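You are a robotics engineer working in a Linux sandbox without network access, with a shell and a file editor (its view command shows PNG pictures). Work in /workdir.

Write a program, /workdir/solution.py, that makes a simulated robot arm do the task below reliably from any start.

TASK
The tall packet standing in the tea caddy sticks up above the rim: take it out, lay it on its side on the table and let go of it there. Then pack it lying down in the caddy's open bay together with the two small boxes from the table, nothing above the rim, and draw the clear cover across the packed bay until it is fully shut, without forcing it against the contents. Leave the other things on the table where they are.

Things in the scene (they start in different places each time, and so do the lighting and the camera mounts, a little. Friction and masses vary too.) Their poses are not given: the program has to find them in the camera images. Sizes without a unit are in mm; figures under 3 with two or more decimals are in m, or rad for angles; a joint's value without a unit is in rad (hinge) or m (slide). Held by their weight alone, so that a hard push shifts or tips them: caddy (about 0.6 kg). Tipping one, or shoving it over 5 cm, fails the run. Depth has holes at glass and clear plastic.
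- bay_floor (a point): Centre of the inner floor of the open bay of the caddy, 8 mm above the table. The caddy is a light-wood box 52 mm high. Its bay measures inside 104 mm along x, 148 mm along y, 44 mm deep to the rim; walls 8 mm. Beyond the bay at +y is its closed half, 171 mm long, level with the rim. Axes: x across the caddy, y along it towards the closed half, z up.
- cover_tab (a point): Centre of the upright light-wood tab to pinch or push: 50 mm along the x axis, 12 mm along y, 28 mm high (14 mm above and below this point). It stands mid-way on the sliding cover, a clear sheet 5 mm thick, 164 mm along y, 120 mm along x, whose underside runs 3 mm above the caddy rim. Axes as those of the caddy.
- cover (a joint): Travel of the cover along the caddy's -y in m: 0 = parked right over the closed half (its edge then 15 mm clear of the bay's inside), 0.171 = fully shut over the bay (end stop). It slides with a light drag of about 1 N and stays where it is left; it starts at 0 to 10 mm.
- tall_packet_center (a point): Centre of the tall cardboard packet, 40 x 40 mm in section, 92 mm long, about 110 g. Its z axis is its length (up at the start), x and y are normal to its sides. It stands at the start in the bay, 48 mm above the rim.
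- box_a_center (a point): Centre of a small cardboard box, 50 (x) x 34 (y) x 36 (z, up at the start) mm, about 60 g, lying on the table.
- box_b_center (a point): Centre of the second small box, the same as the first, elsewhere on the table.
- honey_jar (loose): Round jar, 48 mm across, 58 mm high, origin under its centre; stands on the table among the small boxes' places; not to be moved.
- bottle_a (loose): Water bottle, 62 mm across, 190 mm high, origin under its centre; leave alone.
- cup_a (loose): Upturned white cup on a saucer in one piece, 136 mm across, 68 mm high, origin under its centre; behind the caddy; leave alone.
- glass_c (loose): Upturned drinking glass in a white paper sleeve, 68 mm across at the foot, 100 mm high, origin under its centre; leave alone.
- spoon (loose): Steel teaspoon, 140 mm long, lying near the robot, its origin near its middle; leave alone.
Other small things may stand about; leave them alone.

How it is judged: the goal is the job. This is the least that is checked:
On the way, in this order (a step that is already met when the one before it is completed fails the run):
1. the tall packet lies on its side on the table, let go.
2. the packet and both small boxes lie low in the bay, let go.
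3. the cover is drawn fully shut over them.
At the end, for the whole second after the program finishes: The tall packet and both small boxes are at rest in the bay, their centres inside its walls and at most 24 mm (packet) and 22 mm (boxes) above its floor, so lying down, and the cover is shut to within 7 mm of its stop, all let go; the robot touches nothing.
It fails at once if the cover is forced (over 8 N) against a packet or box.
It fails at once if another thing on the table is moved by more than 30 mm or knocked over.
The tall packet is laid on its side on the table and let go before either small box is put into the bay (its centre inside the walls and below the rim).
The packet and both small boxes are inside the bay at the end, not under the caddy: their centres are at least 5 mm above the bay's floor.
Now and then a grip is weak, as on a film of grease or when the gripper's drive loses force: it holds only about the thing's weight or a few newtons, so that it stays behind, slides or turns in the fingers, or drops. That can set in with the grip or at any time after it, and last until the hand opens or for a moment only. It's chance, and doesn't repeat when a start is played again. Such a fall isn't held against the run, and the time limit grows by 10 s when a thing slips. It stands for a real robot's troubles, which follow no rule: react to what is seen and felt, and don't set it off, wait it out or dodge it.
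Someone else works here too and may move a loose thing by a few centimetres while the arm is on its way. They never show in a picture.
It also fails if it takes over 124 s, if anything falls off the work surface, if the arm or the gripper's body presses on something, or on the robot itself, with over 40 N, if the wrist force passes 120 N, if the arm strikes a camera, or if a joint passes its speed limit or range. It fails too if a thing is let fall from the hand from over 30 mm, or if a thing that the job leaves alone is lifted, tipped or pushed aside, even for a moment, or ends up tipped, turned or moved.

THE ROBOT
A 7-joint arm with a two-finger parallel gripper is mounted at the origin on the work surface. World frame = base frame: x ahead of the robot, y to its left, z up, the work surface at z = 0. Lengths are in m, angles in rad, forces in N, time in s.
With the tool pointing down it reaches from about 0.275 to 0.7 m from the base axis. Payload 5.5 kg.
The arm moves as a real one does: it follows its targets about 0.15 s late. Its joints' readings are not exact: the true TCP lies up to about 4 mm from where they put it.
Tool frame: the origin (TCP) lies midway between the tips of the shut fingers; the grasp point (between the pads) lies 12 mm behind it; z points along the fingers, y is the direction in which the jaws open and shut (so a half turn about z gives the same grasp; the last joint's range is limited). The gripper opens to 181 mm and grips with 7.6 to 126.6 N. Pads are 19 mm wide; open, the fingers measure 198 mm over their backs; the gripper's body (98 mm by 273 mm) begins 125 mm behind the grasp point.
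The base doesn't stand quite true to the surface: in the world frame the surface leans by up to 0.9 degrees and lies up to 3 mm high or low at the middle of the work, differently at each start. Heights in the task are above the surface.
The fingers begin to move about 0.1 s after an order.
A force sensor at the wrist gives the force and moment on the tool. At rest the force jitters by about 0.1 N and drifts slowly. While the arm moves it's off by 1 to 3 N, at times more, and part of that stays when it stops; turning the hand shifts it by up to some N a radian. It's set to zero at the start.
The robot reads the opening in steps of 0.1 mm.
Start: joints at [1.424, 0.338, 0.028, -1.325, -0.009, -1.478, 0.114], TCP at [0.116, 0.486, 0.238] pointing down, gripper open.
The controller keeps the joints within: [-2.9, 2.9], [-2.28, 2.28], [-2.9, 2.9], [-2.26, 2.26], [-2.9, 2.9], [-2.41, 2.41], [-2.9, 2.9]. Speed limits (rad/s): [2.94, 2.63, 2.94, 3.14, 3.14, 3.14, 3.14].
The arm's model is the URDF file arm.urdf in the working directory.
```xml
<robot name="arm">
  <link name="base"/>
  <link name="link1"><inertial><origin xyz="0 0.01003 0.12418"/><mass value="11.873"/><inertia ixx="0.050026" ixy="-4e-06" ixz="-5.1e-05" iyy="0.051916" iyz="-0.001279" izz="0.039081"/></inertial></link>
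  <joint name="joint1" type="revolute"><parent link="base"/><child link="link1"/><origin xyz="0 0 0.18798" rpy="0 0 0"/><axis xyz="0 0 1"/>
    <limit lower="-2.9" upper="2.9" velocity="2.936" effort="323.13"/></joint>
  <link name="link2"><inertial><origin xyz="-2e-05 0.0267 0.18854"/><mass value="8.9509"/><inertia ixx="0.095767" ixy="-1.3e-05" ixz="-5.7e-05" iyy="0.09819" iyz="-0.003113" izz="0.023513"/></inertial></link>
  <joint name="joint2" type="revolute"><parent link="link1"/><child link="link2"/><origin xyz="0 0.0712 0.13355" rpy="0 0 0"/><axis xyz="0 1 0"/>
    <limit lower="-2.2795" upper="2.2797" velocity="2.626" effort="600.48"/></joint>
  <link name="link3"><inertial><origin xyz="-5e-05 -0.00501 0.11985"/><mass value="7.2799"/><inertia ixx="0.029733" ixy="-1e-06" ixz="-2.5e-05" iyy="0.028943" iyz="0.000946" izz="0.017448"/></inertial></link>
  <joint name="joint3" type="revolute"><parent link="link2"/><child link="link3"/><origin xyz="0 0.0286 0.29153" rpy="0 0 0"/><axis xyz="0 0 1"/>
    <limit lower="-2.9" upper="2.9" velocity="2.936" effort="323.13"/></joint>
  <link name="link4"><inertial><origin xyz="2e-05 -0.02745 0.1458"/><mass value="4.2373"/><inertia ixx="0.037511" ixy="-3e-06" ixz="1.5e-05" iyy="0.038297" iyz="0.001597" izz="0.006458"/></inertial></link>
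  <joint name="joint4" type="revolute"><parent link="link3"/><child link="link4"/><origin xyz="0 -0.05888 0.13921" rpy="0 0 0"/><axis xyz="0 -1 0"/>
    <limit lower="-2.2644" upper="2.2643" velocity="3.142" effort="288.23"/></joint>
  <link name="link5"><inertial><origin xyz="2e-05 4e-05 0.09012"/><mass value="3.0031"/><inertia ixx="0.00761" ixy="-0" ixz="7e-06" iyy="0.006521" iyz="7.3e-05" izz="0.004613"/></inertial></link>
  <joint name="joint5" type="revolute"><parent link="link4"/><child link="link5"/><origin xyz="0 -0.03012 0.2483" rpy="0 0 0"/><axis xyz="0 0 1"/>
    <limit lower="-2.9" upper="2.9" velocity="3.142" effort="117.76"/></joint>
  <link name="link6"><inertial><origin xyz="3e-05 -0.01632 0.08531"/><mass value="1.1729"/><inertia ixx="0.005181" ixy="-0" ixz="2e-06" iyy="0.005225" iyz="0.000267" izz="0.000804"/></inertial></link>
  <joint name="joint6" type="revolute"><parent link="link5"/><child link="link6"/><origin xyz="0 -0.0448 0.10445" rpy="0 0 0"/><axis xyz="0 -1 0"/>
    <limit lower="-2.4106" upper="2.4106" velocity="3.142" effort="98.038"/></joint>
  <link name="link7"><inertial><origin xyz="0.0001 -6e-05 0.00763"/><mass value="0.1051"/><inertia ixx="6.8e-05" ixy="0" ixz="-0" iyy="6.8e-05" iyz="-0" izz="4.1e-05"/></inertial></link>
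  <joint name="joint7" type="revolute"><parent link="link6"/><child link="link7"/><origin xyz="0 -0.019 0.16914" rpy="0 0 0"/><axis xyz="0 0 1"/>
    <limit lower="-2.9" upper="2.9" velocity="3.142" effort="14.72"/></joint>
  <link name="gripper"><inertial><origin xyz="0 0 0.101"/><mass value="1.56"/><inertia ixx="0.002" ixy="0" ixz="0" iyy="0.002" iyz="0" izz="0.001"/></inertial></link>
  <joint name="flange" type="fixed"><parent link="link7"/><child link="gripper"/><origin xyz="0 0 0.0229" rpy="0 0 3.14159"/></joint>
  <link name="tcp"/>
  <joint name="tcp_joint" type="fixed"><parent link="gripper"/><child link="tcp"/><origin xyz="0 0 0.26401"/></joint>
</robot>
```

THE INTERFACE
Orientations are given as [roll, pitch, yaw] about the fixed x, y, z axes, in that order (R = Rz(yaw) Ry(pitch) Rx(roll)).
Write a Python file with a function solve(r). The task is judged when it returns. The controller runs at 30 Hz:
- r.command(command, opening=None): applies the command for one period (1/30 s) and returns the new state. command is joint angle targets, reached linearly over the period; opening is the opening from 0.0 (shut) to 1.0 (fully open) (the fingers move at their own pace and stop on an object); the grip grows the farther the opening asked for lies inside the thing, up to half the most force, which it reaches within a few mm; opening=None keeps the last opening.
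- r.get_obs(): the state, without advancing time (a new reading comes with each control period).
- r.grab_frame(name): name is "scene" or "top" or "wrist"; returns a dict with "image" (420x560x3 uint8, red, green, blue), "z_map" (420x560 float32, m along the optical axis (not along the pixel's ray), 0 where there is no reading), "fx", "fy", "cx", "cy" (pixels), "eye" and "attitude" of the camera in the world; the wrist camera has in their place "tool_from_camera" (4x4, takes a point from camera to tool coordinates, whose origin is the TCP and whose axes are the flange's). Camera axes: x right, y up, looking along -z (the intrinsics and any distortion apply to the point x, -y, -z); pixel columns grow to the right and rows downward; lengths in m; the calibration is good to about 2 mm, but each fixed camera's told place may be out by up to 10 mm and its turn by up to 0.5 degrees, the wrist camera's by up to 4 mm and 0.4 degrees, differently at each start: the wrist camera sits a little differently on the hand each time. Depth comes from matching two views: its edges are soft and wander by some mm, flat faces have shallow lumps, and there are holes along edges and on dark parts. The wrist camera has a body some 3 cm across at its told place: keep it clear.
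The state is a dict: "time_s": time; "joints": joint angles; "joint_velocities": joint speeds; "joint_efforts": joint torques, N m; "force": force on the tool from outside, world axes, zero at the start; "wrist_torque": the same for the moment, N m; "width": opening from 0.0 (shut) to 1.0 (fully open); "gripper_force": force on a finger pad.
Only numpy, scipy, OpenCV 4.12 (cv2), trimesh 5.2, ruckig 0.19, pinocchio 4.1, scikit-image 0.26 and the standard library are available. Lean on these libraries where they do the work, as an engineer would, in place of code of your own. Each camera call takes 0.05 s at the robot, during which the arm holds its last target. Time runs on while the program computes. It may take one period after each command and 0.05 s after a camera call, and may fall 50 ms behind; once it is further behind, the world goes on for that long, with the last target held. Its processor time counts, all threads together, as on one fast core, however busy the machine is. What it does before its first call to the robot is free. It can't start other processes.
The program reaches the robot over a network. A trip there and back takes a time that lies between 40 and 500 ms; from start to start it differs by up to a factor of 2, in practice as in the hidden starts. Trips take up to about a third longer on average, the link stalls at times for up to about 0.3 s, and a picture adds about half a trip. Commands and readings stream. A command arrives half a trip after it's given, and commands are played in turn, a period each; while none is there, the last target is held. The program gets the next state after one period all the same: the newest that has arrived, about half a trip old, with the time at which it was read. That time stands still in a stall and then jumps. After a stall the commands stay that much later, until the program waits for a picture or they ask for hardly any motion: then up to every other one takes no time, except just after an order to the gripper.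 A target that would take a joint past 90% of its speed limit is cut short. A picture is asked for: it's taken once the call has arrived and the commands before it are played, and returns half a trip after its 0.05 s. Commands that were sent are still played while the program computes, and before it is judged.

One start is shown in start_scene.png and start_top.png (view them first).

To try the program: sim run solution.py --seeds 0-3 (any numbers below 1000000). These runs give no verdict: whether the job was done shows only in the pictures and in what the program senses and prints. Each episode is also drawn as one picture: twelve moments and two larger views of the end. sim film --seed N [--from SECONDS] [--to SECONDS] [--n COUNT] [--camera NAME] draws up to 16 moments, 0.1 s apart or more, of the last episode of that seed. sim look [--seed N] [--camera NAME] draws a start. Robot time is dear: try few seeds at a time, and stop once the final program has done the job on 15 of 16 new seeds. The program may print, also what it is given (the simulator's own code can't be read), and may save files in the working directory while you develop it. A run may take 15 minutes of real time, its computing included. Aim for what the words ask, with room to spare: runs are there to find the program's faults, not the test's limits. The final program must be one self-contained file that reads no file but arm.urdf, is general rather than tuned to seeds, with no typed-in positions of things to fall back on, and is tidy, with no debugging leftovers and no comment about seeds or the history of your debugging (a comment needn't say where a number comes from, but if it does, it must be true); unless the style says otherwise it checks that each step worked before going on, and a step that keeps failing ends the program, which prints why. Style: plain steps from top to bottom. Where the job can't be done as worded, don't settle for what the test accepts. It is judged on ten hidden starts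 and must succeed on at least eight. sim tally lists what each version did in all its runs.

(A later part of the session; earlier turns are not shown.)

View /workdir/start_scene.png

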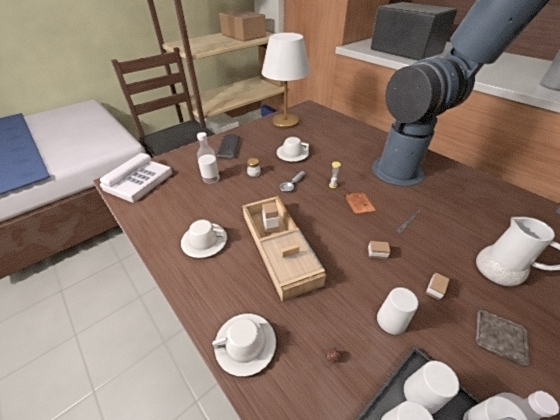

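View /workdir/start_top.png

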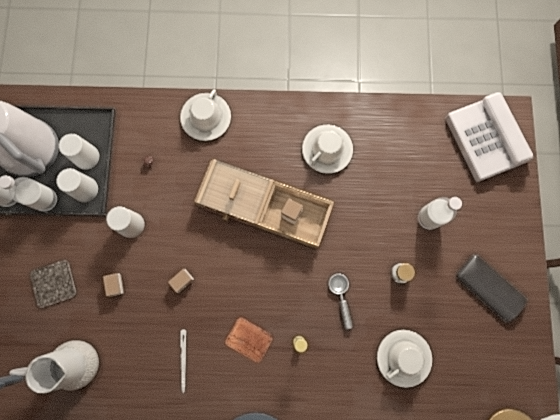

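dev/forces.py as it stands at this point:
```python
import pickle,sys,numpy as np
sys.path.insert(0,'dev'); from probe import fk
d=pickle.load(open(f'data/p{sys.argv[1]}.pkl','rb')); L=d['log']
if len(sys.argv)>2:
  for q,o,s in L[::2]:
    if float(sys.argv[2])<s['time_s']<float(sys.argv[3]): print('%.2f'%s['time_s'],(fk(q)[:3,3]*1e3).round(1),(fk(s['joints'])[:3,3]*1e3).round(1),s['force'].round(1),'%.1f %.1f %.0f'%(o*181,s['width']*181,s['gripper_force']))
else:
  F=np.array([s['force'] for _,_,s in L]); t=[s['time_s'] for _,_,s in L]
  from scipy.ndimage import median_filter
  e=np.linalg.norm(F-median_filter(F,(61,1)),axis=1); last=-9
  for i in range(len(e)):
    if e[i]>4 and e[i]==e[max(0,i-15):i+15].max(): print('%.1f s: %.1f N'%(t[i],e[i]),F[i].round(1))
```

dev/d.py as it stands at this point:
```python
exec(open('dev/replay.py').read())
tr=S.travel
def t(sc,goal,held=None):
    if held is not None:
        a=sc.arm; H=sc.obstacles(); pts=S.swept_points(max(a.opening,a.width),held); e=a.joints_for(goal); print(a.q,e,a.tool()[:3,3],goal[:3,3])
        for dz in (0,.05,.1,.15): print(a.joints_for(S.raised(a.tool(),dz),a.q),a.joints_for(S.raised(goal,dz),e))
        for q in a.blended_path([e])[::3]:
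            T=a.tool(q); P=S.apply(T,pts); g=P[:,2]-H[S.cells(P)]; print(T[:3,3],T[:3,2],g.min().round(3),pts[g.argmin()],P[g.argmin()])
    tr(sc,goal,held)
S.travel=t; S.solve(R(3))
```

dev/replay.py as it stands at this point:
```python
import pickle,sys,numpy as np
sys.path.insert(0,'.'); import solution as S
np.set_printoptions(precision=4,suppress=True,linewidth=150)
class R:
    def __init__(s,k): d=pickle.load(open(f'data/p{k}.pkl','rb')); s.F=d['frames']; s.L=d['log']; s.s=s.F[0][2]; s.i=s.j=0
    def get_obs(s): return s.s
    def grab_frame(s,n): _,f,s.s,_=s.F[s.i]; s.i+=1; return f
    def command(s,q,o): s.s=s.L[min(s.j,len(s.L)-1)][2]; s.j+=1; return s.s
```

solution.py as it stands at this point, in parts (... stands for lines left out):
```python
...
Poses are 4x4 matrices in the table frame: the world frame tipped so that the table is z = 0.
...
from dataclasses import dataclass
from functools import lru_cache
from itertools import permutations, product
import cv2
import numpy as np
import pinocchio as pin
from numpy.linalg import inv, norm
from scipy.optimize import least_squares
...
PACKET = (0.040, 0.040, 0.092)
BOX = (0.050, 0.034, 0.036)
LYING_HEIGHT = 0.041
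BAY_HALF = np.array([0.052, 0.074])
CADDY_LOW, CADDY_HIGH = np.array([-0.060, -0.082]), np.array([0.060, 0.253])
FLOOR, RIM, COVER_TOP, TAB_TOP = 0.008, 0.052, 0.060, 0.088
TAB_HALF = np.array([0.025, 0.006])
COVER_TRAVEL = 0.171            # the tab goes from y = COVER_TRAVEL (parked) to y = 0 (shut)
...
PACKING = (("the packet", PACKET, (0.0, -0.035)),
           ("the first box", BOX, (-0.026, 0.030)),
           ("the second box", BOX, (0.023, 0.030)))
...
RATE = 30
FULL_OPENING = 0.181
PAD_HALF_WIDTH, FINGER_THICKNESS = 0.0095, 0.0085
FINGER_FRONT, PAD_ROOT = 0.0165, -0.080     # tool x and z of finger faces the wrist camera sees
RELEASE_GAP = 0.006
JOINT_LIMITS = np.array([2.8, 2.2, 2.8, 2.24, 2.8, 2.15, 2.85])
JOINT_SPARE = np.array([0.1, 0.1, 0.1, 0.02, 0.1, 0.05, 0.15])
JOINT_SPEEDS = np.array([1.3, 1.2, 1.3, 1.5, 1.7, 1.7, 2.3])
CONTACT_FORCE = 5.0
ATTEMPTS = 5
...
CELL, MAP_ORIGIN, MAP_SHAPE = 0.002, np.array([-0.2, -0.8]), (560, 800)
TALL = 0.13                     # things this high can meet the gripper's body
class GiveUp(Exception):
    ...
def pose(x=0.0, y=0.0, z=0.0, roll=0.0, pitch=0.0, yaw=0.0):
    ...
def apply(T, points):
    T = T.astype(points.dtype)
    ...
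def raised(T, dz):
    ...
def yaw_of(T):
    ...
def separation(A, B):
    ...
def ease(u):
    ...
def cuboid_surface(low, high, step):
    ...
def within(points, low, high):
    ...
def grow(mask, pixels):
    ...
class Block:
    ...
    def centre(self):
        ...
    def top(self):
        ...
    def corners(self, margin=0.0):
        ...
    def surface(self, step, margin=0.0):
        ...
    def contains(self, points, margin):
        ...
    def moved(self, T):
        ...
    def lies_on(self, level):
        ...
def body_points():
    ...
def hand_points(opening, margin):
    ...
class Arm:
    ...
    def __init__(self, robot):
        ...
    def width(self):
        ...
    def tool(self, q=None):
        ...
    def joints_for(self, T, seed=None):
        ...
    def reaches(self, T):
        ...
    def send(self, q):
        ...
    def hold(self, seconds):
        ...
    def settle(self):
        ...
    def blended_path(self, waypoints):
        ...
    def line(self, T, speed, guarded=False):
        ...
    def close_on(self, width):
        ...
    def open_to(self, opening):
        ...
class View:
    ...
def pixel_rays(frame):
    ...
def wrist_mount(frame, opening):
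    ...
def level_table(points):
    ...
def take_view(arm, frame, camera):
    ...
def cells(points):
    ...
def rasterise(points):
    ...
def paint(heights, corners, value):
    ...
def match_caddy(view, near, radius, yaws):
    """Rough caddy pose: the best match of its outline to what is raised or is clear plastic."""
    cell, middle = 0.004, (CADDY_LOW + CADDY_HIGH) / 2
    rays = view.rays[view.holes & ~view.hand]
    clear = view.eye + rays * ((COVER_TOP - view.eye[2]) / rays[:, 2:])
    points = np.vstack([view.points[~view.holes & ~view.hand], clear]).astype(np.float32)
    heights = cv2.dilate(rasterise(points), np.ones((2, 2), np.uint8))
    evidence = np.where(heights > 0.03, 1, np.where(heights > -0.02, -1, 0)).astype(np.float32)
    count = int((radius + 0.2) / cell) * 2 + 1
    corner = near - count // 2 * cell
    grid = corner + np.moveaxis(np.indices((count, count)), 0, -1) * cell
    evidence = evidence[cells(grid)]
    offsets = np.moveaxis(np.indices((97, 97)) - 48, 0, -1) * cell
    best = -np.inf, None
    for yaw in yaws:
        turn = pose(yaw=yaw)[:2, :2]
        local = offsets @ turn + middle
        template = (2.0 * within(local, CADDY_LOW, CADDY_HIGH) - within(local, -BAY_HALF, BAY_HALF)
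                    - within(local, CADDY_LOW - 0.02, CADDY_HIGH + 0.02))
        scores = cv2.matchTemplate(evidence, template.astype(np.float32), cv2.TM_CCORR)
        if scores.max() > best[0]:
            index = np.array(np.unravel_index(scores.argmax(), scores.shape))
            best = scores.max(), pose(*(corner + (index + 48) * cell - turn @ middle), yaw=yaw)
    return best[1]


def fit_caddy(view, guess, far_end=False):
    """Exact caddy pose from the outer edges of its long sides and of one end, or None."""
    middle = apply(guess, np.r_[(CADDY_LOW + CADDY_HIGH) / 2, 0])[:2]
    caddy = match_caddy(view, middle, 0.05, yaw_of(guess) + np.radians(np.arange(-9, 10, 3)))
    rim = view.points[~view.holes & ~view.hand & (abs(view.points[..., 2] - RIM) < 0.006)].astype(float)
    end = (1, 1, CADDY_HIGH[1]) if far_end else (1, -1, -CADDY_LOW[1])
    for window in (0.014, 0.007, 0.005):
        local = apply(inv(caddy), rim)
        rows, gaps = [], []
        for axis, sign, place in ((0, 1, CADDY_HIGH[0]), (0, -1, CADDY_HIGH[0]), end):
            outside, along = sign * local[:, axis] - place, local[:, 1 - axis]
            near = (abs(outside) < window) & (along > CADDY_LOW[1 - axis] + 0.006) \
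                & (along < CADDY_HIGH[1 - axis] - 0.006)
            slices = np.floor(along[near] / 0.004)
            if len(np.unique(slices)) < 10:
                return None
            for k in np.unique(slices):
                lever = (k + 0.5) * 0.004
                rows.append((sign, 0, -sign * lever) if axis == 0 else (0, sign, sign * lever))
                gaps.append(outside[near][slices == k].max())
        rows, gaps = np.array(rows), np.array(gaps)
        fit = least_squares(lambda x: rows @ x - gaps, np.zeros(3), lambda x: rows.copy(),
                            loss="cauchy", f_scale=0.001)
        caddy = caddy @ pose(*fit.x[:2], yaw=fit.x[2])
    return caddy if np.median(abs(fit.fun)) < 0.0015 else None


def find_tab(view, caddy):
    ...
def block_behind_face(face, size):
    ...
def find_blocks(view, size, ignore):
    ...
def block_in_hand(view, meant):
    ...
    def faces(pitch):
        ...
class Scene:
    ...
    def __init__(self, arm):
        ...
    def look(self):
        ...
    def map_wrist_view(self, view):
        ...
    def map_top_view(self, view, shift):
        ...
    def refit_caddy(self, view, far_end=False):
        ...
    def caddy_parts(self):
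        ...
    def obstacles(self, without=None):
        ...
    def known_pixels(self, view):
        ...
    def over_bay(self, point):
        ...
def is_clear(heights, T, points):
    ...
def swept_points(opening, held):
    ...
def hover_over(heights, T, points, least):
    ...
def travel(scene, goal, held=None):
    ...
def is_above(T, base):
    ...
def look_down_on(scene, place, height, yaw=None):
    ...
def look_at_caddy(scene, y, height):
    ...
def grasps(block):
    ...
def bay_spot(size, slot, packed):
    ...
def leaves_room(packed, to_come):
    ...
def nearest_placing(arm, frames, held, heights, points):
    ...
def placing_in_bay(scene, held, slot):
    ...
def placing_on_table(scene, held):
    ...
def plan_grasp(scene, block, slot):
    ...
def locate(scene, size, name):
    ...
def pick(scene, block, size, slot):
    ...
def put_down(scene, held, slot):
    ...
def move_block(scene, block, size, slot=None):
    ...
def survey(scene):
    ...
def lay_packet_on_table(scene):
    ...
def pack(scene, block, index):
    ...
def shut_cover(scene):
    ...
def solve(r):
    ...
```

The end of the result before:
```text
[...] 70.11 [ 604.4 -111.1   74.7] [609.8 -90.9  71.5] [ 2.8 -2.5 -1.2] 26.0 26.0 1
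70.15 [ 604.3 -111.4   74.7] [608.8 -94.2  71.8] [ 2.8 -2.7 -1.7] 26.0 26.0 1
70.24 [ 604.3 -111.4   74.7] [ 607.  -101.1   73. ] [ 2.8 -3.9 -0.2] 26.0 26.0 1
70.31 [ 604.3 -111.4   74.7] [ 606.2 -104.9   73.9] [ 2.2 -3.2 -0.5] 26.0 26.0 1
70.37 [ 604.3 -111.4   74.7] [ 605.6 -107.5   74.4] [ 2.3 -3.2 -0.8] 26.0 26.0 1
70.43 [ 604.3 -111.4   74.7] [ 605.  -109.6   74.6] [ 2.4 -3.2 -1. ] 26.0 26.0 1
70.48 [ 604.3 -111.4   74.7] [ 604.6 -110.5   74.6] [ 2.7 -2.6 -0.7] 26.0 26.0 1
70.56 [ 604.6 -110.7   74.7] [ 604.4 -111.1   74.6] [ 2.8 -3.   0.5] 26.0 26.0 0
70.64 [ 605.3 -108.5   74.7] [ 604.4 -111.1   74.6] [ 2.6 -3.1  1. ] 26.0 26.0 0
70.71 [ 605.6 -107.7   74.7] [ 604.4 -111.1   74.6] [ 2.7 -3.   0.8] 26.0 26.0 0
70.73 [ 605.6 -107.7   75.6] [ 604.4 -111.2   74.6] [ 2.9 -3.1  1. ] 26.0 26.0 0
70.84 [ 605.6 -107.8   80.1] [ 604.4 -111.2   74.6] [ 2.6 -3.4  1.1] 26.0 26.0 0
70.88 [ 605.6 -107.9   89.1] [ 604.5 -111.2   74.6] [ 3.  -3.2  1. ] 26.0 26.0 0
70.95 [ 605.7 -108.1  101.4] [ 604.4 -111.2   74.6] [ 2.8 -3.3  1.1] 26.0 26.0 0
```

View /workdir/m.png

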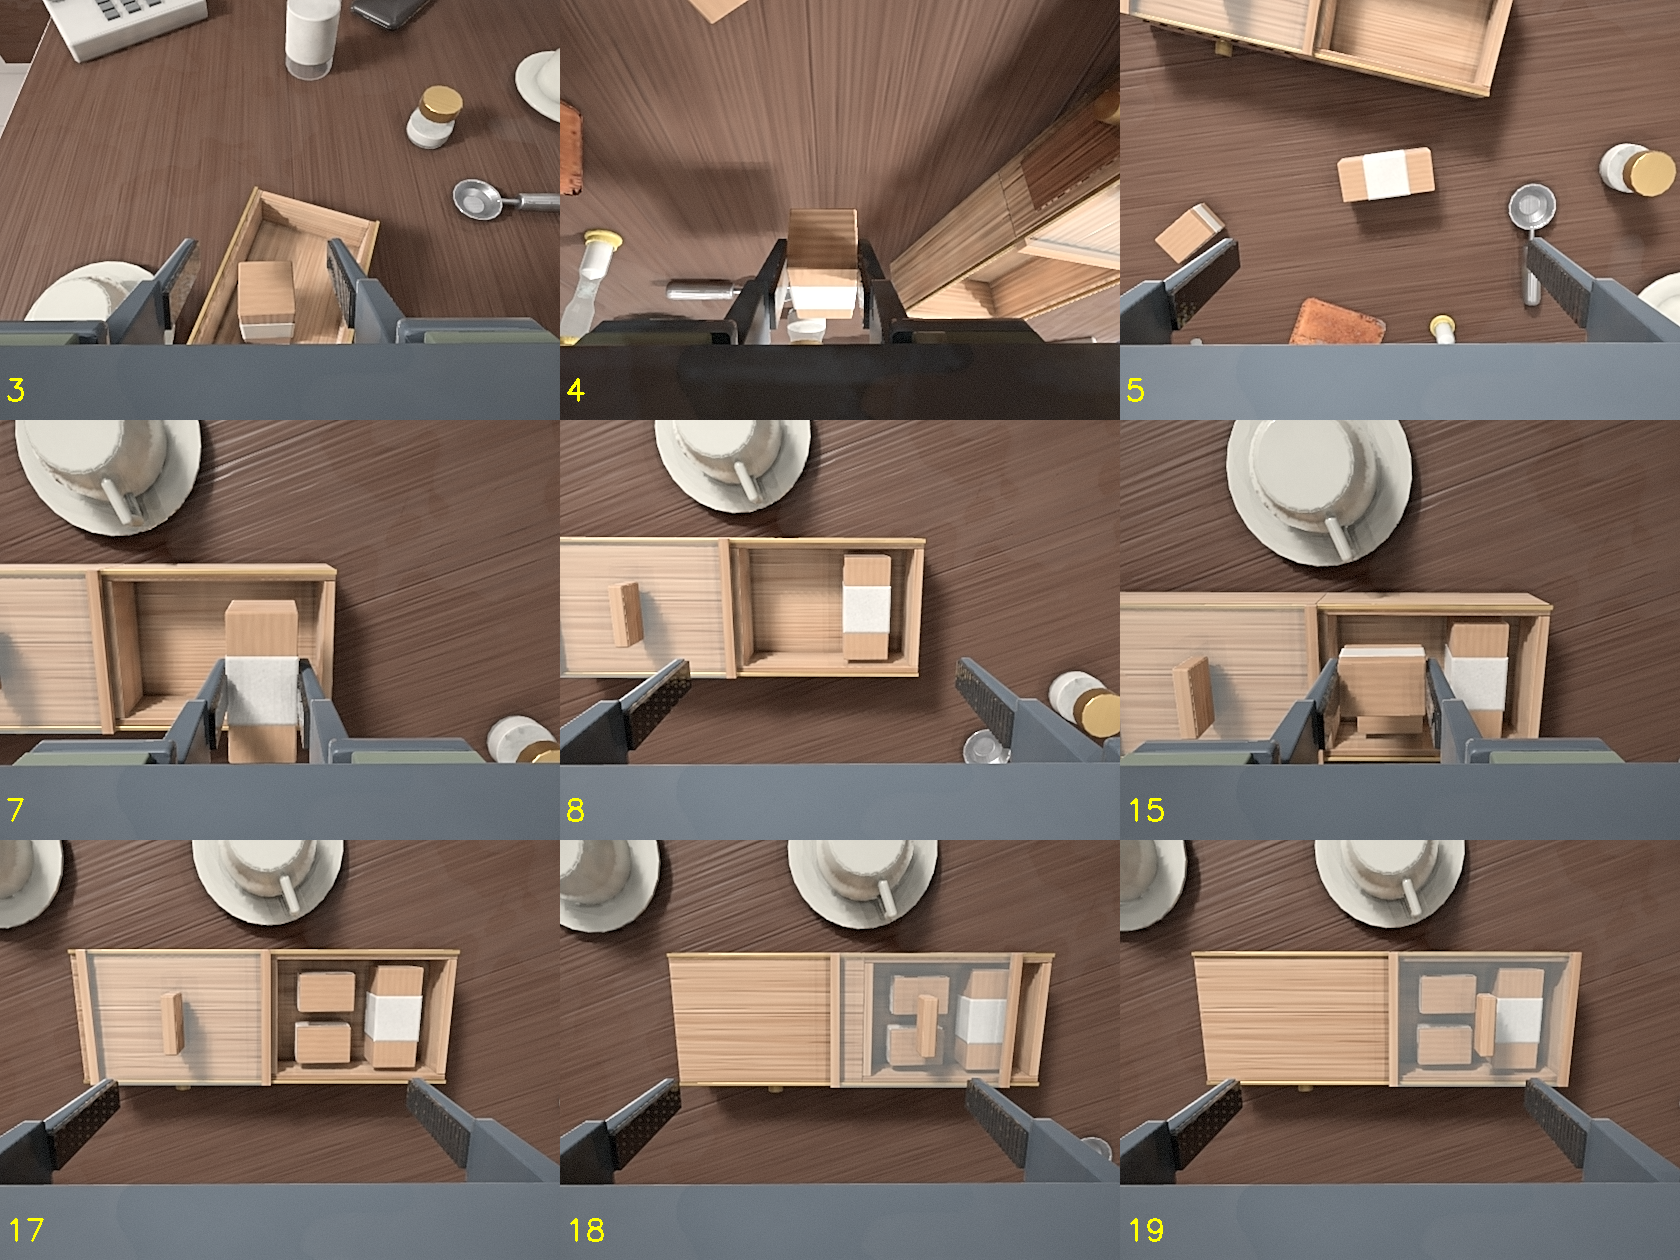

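```bash
cd /workdir; python dev/forces.py 4 24.7 29.2; cat > dev/d.py <<'E'
exec(open('dev/replay.py').read())
import cv2
mc=S.match_caddy; r=R(4)
def m(v,near,rad,yaws):
    o=mc(v,near,rad,yaws); print(r.i-1,o[:2,3],np.degrees(S.yaw_of(o)))
    if r.i-1==17:
        h=cv2.applyColorMap(np.clip((v.points[...,2]+.01)/.13*255,0,255).astype(np.uint8),cv2.COLORMAP_TURBO); h[v.holes]=0; h[v.hand]=255; cv2.imwrite('m.png',cv2.resize(h,None,fx=2,fy=2))
    return o
S.match_caddy=m; S.solve(r)
E
python dev/d.py
```

View /workdir/m.png

```text
24.79 [ 595.  -138.5   93.6] [ 594.7 -137.6   94. ] [ 2.3 -4.3 -0.9] 32.0 39.5 63
24.84 [ 596.2 -140.    93. ] [ 594.6 -137.7   94. ] [ 2.8 -3.9 -0.6] 32.0 39.5 63
24.93 [ 596.6 -140.5   92.8] [ 594.6 -137.8   94. ] [ 2.4 -3.9 -0.9] 32.0 39.5 63
24.99 [ 596.6 -140.5   92.8] [ 594.7 -137.8   93.9] [ 2.3 -4.2 -0.9] 32.0 39.5 63
25.05 [ 596.6 -140.5   92.8] [ 594.6 -137.9   94. ] [ 2.5 -3.9 -1. ] 32.0 39.5 63
25.12 [ 596.6 -140.5   92.7] [ 594.8 -138.4   94.2] [ 1.9 -4.  -0.8] 32.0 39.5 63
25.20 [ 596.6 -140.5   92.5] [ 596.4 -139.9   94. ] [ 2.9 -4.4 -0.3] 32.0 39.5 63
25.23 [ 596.6 -140.5   91.9] [ 596.9 -140.4   93.5] [ 3.4 -4.9 -0.5] 32.0 39.5 63
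25.30 [ 596.6 -140.5   90.8] [ 596.8 -141.    92.2] [ 2.8 -4.5 -1. ] 32.0 39.5 63
25.37 [ 596.6 -140.4   89.2] [ 596.2 -141.    91.6] [ 2.3 -4.2 -1.3] 32.0 39.5 63
25.47 [ 596.6 -140.4   87. ] [ 596.1 -141.    91.6] [ 2.6 -4.1 -1. ] 32.0 39.5 63
25.53 [ 596.6 -140.4   84.3] [ 596.1 -141.    91.6] [ 2.5 -4.  -0.7] 32.0 39.5 63
25.60 [ 596.6 -140.3   81. ] [ 596.1 -141.    91.6] [ 2.6 -4.3 -0.8] 32.0 39.5 63
25.65 [ 596.6 -140.3   77.2] [ 596.1 -141.    91.6] [ 2.7 -4.2 -0.8] 32.0 39.5 63
25.72 [ 596.5 -140.2   73.1] [ 597.4 -141.2   91.6] [ 1.7 -3.7 -0.9] 32.0 39.5 63
25.78 [ 596.5 -140.1   68.7] [ 599.7 -141.5   91.2] [ 3.5 -3.9 -0.1] 32.0 39.5 63
25.78 [ 596.5 -140.1   64.1] [ 599.7 -141.5   91.2] [ 3.5 -3.9 -0.1] 32.0 39.5 63
25.78 [ 596.5 -140.    59.5] [ 599.7 -141.5   91.2] [ 3.5 -3.9 -0.1] 32.0 39.5 63
25.99 [ 596.5 -139.9   54.9] [ 597.6 -141.1   81. ] [ 2.2 -4.2 -1. ] 32.0 39.5 63
26.04 [ 596.5 -139.9   50.5] [ 596.9 -140.9   78.2] [ 2.3 -4.6 -1.4] 32.0 39.5 63
26.10 [ 596.5 -139.8   46.3] [ 596.2 -140.8   76. ] [ 2.3 -4.3 -1.1] 32.0 39.5 63
26.20 [ 596.4 -139.8   42.6] [ 597.  -140.8   74.1] [ 2.3 -4.5 -0.7] 32.0 39.5 63
26.25 [ 596.4 -139.7   39.3] [ 597.4 -140.9   72.2] [ 2.8 -4.3  0. ] 32.0 39.5 63
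26.32 [ 596.4 -139.7   36.6] [ 597.3 -140.8   68.4] [ 2.6 -4.4 -0.7] 32.0 39.5 63
26.40 [ 596.4 -139.6   34.4] [ 596.7 -140.6   62.4] [ 2.8 -4.6 -0.7] 32.0 39.5 63
26.46 [ 596.4 -139.6   32.8] [ 596.4 -140.5   58.1] [ 2.5 -4.1 -0.8] 32.0 39.5 63
26.53 [ 596.4 -139.6   31.7] [ 596.2 -140.4   52.7] [ 2.8 -4.  -1.3] 32.0 39.5 63
26.58 [ 596.4 -139.6   31.1] [ 596.1 -140.3   49.4] [ 2.4 -4.3 -0.9] 32.0 39.5 63
26.63 [ 596.4 -139.6   30.8] [ 596.1 -140.3   46.4] [ 2.4 -3.7 -1.1] 32.0 39.5 63
26.73 [ 596.4 -139.6   30.8] [ 596.1 -140.2   41. ] [ 2.5 -4.4 -1. ] 32.0 39.5 63
26.76 [ 596.4 -139.6   30.7] [ 596.1 -140.2   39.9] [ 2.5 -4.6 -1.4] 32.0 39.5 63
26.82 [ 596.4 -139.6   30.1] [ 596.1 -140.2   37.4] [ 2.3 -4.3 -1. ] 32.0 39.5 63
26.92 [ 596.4 -139.6   29. ] [ 596.1 -140.1   34.2] [ 2.6 -4.  -1.2] 32.0 39.5 63
26.92 [ 596.4 -139.5   27.5] [ 596.1 -140.1   34.2] [ 2.6 -4.  -1.2] 32.0 39.5 63
26.92 [ 596.4 -139.5   25.8] [ 596.1 -140.1   34.2] [ 2.6 -4.  -1.2] 32.0 39.5 63
27.12 [ 596.4 -139.5   24.5] [ 596.3 -140.1   31.1] [ 2.6 -4.2 -1.1] 32.0 39.5 63
27.18 [ 596.4 -139.5   23.6] [ 596.3 -140.1   30.9] [ 2.6 -4.2 -0.8] 32.0 39.5 63
27.25 [ 596.4 -139.5   23.3] [ 596.4 -140.1   30.8] [ 2.8 -4.3 -1.1] 32.0 39.5 63
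27.27 [ 596.4 -139.5   23.3] [ 596.4 -140.1   30.8] [ 2.7 -4.2 -0.7] 32.0 39.5 63
27.33 [ 596.4 -139.5   23.3] [ 596.5 -139.9   30.6] [ 2.6 -4.1 -0.9] 32.0 39.5 63
27.46 [ 596.4 -139.5   23.3] [ 596.8 -139.5   29.1] [ 2.5 -4.2 -0.7] 45.5 39.5 63
27.53 [ 596.4 -139.5   23.3] [ 596.6 -139.3   27.5] [ 2.8 -4.1 -0.6] 45.5 39.5 63
27.60 [ 596.4 -139.5   23.3] [ 596.4 -139.2   25.8] [ 2.5 -4.2 -0.8] 45.5 39.5 63
27.64 [ 596.4 -139.5   23.3] [ 596.3 -139.1   24.8] [ 2.3 -4.1 -1. ] 45.5 39.5 63
27.70 [ 596.4 -139.5   23.3] [ 596.2 -139.1   24.1] [-1.  -0.  37.1] 45.5 39.5 63
27.76 [ 596.4 -139.5   23.3] [ 596.2 -139.1   24.1] [-0.8 -2.5 34.9] 45.5 39.5 63
27.84 [ 596.4 -139.5   23.3] [ 596.3 -139.1   24. ] [ 4.7 -5.4  1.4] 45.5 40.3 0
27.92 [ 596.4 -139.5   23.3] [ 596.7 -139.1   23.5] [ 3.  -4.   0.4] 45.5 44.4 0
28.01 [ 596.4 -139.5   23.4] [ 596.4 -139.    23.1] [ 2.4 -4.5  0.1] 45.5 45.3 0
28.07 [ 596.4 -139.5   24.5] [ 596.3 -139.    23. ] [ 2.5 -4.1  0.5] 45.5 45.4 0
28.12 [ 596.4 -139.5   28. ] [ 596.3 -139.    23. ] [ 2.8 -3.9 -0.1] 45.5 45.4 0
28.19 [ 596.4 -139.6   34.5] [ 596.4 -139.    23. ] [ 2.3 -4.2  0.3] 45.5 45.4 0
28.27 [ 596.4 -139.8   43.8] [ 596.4 -139.    23.1] [ 2.6 -4.  -0.2] 45.5 45.4 0
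28.33 [ 596.5 -139.9   55.3] [ 596.3 -139.    23. ] [ 2.6 -4.1 -0. ] 45.5 45.4 0
28.40 [ 596.5 -140.1   68. ] [ 596.4 -139.    23. ] [ 2.5 -4.2  0.1] 45.5 45.4 0
28.42 [ 596.6 -140.3   80.7] [ 596.3 -139.    23. ] [ 2.3 -4.   0.4] 45.5 45.4 0
28.42 [ 596.6 -140.5   92.3] [ 596.3 -139.    23. ] [ 2.3 -4.   0.4] 45.5 45.4 0
28.42 [ 596.6 -140.6  101.6] [ 596.3 -139.    23. ] [ 2.3 -4.   0.4] 45.5 45.4 0
28.42 [ 596.7 -140.7  108.1] [ 596.3 -139.    23. ] [ 2.3 -4.   0.4] 45.5 45.4 0
28.73 [ 596.7 -140.8  111.6] [ 593.5 -138.9   44.2] [ 2.2 -4.   0.9] 45.5 45.4 0
28.80 [ 596.7 -140.8  112.7] [ 597.1 -139.6   52.4] [ 3.5 -4.7  2.1] 45.5 45.4 0
28.84 [ 596.7 -140.6  112.9] [ 597.4 -139.7   55.2] [ 3.4 -4.5  0. ] 181.0 45.4 0
28.93 [ 595.9 -137.4  116.2] [ 594.6 -139.4   62.5] [ 2.2 -3.8 -1.7] 181.0 45.4 0
29.00 [ 593.8 -129.1  124.7] [ 594.5 -139.5   72.1] [ 3.2 -4.2 -0.1] 181.0 45.4 0
29.07 [ 590.5 -117.8  136.4] [ 595.5 -139.8   83.7] [ 3.  -4.4  0.7] 181.0 45.4 0
29.13 [ 587.  -107.5  147.3] [ 596.5 -140.1   94.7] [ 3.3 -4.2  1. ] 181.0 45.4 0
0 [ 0.6176 -0.1093] -18.000000000000014
1 [ 0.6054 -0.1038] -21.000000000000014
2 [ 0.6068 -0.1116] -19.38806251036376
the packet lies on the table
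7 [ 0.6067 -0.1078] -19.46649489717565
8 [ 0.6072 -0.1059] -19.36558899281662
the packet lies in the bay
11 [ 0.6093 -0.1115] -19.482966012846674
12 [ 0.6078 -0.1093] -19.548561260014413
the first box lies in the bay
15 [ 0.6073 -0.1195] -19.40924898697635
16 [ 0.608  -0.1064] -19.531711793793438
the second box lies in the bay
17 [ 0.6175 -0.084 ] -19.274559039565712
18 [ 0.6093 -0.1047] -19.490078860972186
19 [ 0.6144 -0.0918] -19.438077328797075
the cover is shut, 1.4 mm from its stop
```

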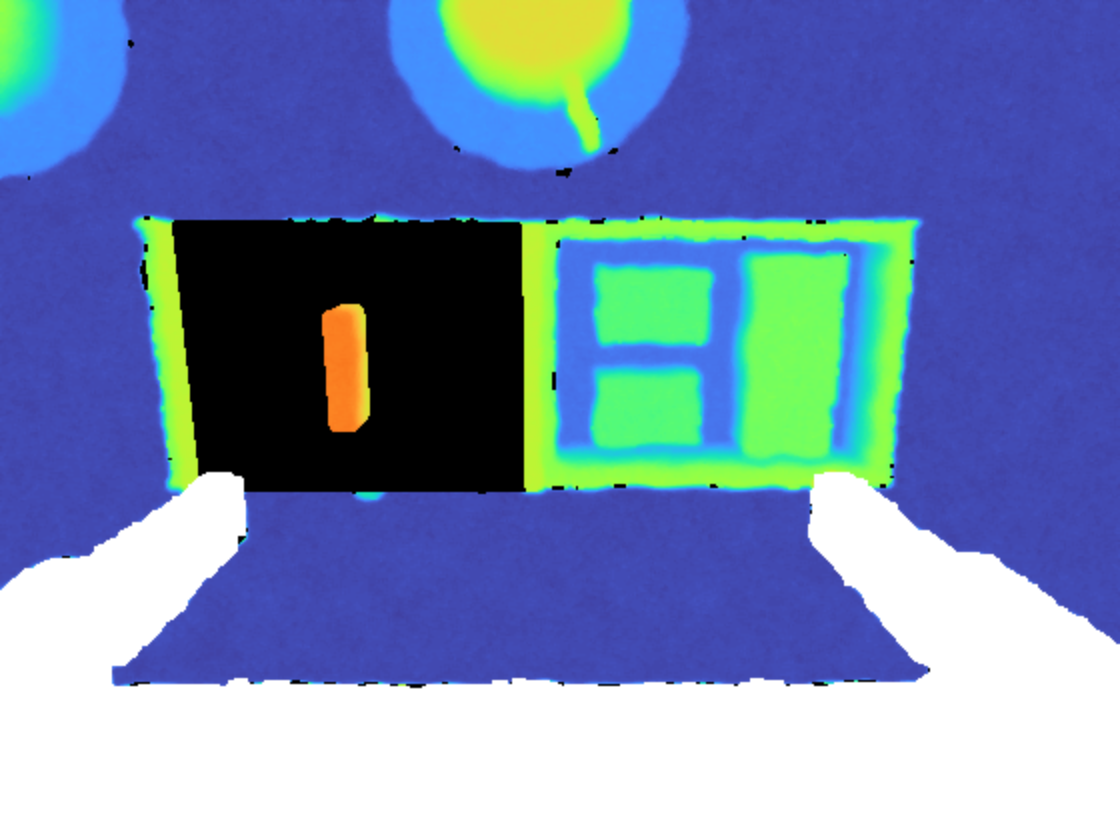

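```bash
cd /workdir; python - <<'E'
s=open('solution.py').read()
s=s.replace("np.vstack([view.points[~view.holes & ~view.hand], clear])","np.vstack([view.points[view.solid & ~view.hand], clear])")
s=s.replace('''    rim = view.points[~view.holes & ~view.hand & (abs(view.points[..., 2] - RIM) < 0.006)].astype(float)
''','''    height = view.points[..., 2]
    rim = view.points[~view.holes & ~view.hand & (height > RIM - 0.0025) & (height < RIM + 0.006)].astype(float)
''')
open('solution.py','w').write(s)
E
cat > dev/d.py <<'E'
exec(open('dev/replay.py').read())
for k in (0,1,4):
  d=pickle.load(open(f'data/p{k}.pkl','rb')); r=R(k); arm=S.Arm(r); sc=S.Scene(arm); f=d['frames'][0][1]
  top=S.take_view(arm,f,S.pose(*f['eye'],*f['attitude'])); c=S.match_caddy(top,np.array([.4,0]),.4,np.radians(np.arange(0,360,6))); print('top',c[:2,3],np.degrees(S.yaw_of(c)))
  for i,(n,f,s,_) in enumerate(d['frames']):
    if n!='wrist' : continue
    r.i=i; r.L=[(0,0,s)]; v=sc.look()
    o=S.fit_caddy(v,c,k==4 and i>17)
    if o is not None:
        m=S.match_caddy(v,S.apply(c,np.array([0,.085,0]))[:2],.05,S.yaw_of(c)+np.radians(np.arange(-9,10,3)))
        print(i,o[:2,3]*1e3,np.degrees(S.yaw_of(o)).round(2),(m-o)[:2,3]*1e3,S.find_tab(v,o)); c=o
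E
python dev/d.py
cat > dev/touch.py <<'E'
import sys,numpy as np
sys.path.insert(0,'/workdir'); import solution as S
def solve(r):
    sc=S.Scene(S.Arm(r)); a=sc.arm; S.survey(sc)
    spot=S.placing_on_table(sc,S.Block(S.pose(roll=np.pi),np.array([.04,.04,.04])))[:2,3]
    a.opening=0.0; S.travel(sc,S.pose(*spot,.06,roll=np.pi)); sc.look(); a.line(S.pose(*spot,.007,roll=np.pi),.05); a.hold(.7); f0=a.state['force'][2]
    for z in np.arange(.007,-.008,-.00008):
        a.send(a.joints_for(S.pose(*spot,z,roll=np.pi),a.q))
        if a.state['force'][2]-f0>3: print('touch at',a.tool(a.state['joints'])[2,3]); break
    a.line(S.pose(*spot,.06,roll=np.pi),.1)
    def close(w):
        for d in (.008,.003,.002,.0015,.001,.0005,.0002):
            a.opening=w-d; a.hold(.9 if d>.005 else .6); print(d,round(a.width*1e3,1),a.state['gripper_force'])
        return False
    a.close_on=close; S.pick(sc,S.locate(sc,S.BOX,''),S.BOX,(0,.03))
E
sim run dev/touch.py --seeds 2-3
```

```text
top [ 0.6136 -0.1093] -18.000000000000014
5 [ 607.9219 -101.5045] -19.77 [-2.4974 -4.2863] 0.15946429520845412
6 [ 607.6485 -102.9594] -19.24 [ 0.1043 -3.0156] 0.16008288472890853
8 [ 606.9513 -103.4903] -19.21 [0.5325 0.0588] None
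top [ 0.5929 -0.009 ] 6.000000000000001
5 [599.1169 -20.7371] 5.66 [ 1.8726 -4.7918] 0.1627415305376053
6 [599.0171 -22.1454] 5.66 [ 0.1491 -3.0892] None
8 [599.3108 -22.7031] 5.77 [-0.2444 -3.9399] None
10 [600.2461 -22.8798] 5.48 [-0.885  -0.3208] None
top [ 0.6136 -0.1093] -18.000000000000014
1 [ 607.5076 -102.1628] -19.41 [-2.3025 -2.1339] 0.15948458015918732
2 [ 607.2264 -102.9515] -19.44 [ 0.1151 -3.6829] 0.16019641995429992
4 [608.9365 -98.5148] -19.49 [-5.6179 -2.2869] None
7 [ 607.3383 -105.0033] -19.31 [ 1.4314 -1.9829] None
8 [ 605.8544 -102.5463] -19.34 [ -2.6815 -10.9288] 0.15993039339780807
12 [ 607.8975 -102.4238] -19.4 [ -2.2087 -12.5944] 0.15992731213569641
16 [ 605.9599 -102.767 ] -19.15 [ 1.7715 -4.1283] 0.15960646629333497
17 [ 608.3647 -102.5621] -19.43 [ 1.4312 -0.6773] 0.1596081805229187
18 [ 606.0686 -105.5536] -19.43 [2.1298 2.5201] 0.03201723366975784
19 [ 607.1681 -104.6298] -19.21 [2.7341 2.6046] 0.003255548104643822
seed 2: ran (26.97 s, 0.83 s of it while the program computed)
  peaks (forces smoothed over 0.04 s; joint_speed as a share of its limit): {'wrist_N': 38.76, 'joint_speed': 0.63}; upsets: ['box_a was moved 19 mm at 14.6 s']
  printed:
    touch at -0.0014468921140889529
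    0.008 49.5 63.22228776134409
    0.003 49.5 63.22234567009602
    0.002 49.5 63.224676439613035
    0.0015 49.6 48.55707585811615
    0.001 50.0 7.210628315806389
    0.0005 49.8 17.071968019008636
    0.0002 50.0 7.66338586807251
    the fingers did not close on the thing
seed 3: ran (26.0 s, 0.64 s of it while the program computed)
  peaks (forces smoothed over 0.04 s; joint_speed as a share of its limit): {'wrist_N': 35.18, 'joint_speed': 0.5}; upsets: ['box_a was moved 25 mm at 4.5 s']
  printed:
    touch at -0.002348034629904021
    0.008 49.5 63.294289112091064
    0.003 50.0 6.358452960848808
    0.002 50.0 1.9981460273265839
    0.0015 49.6 48.438037633895874
    0.001 49.7 32.75560140609741
    0.0005 49.8 17.072360515594482
    0.0002 50.0 7.662656307220459
    the fingers did not close on the thing
seed 2 drawn, picture: /workdir/pics/film_7_2.png
seed 3 drawn, picture: /workdir/pics/film_7_3.png
2 run
```

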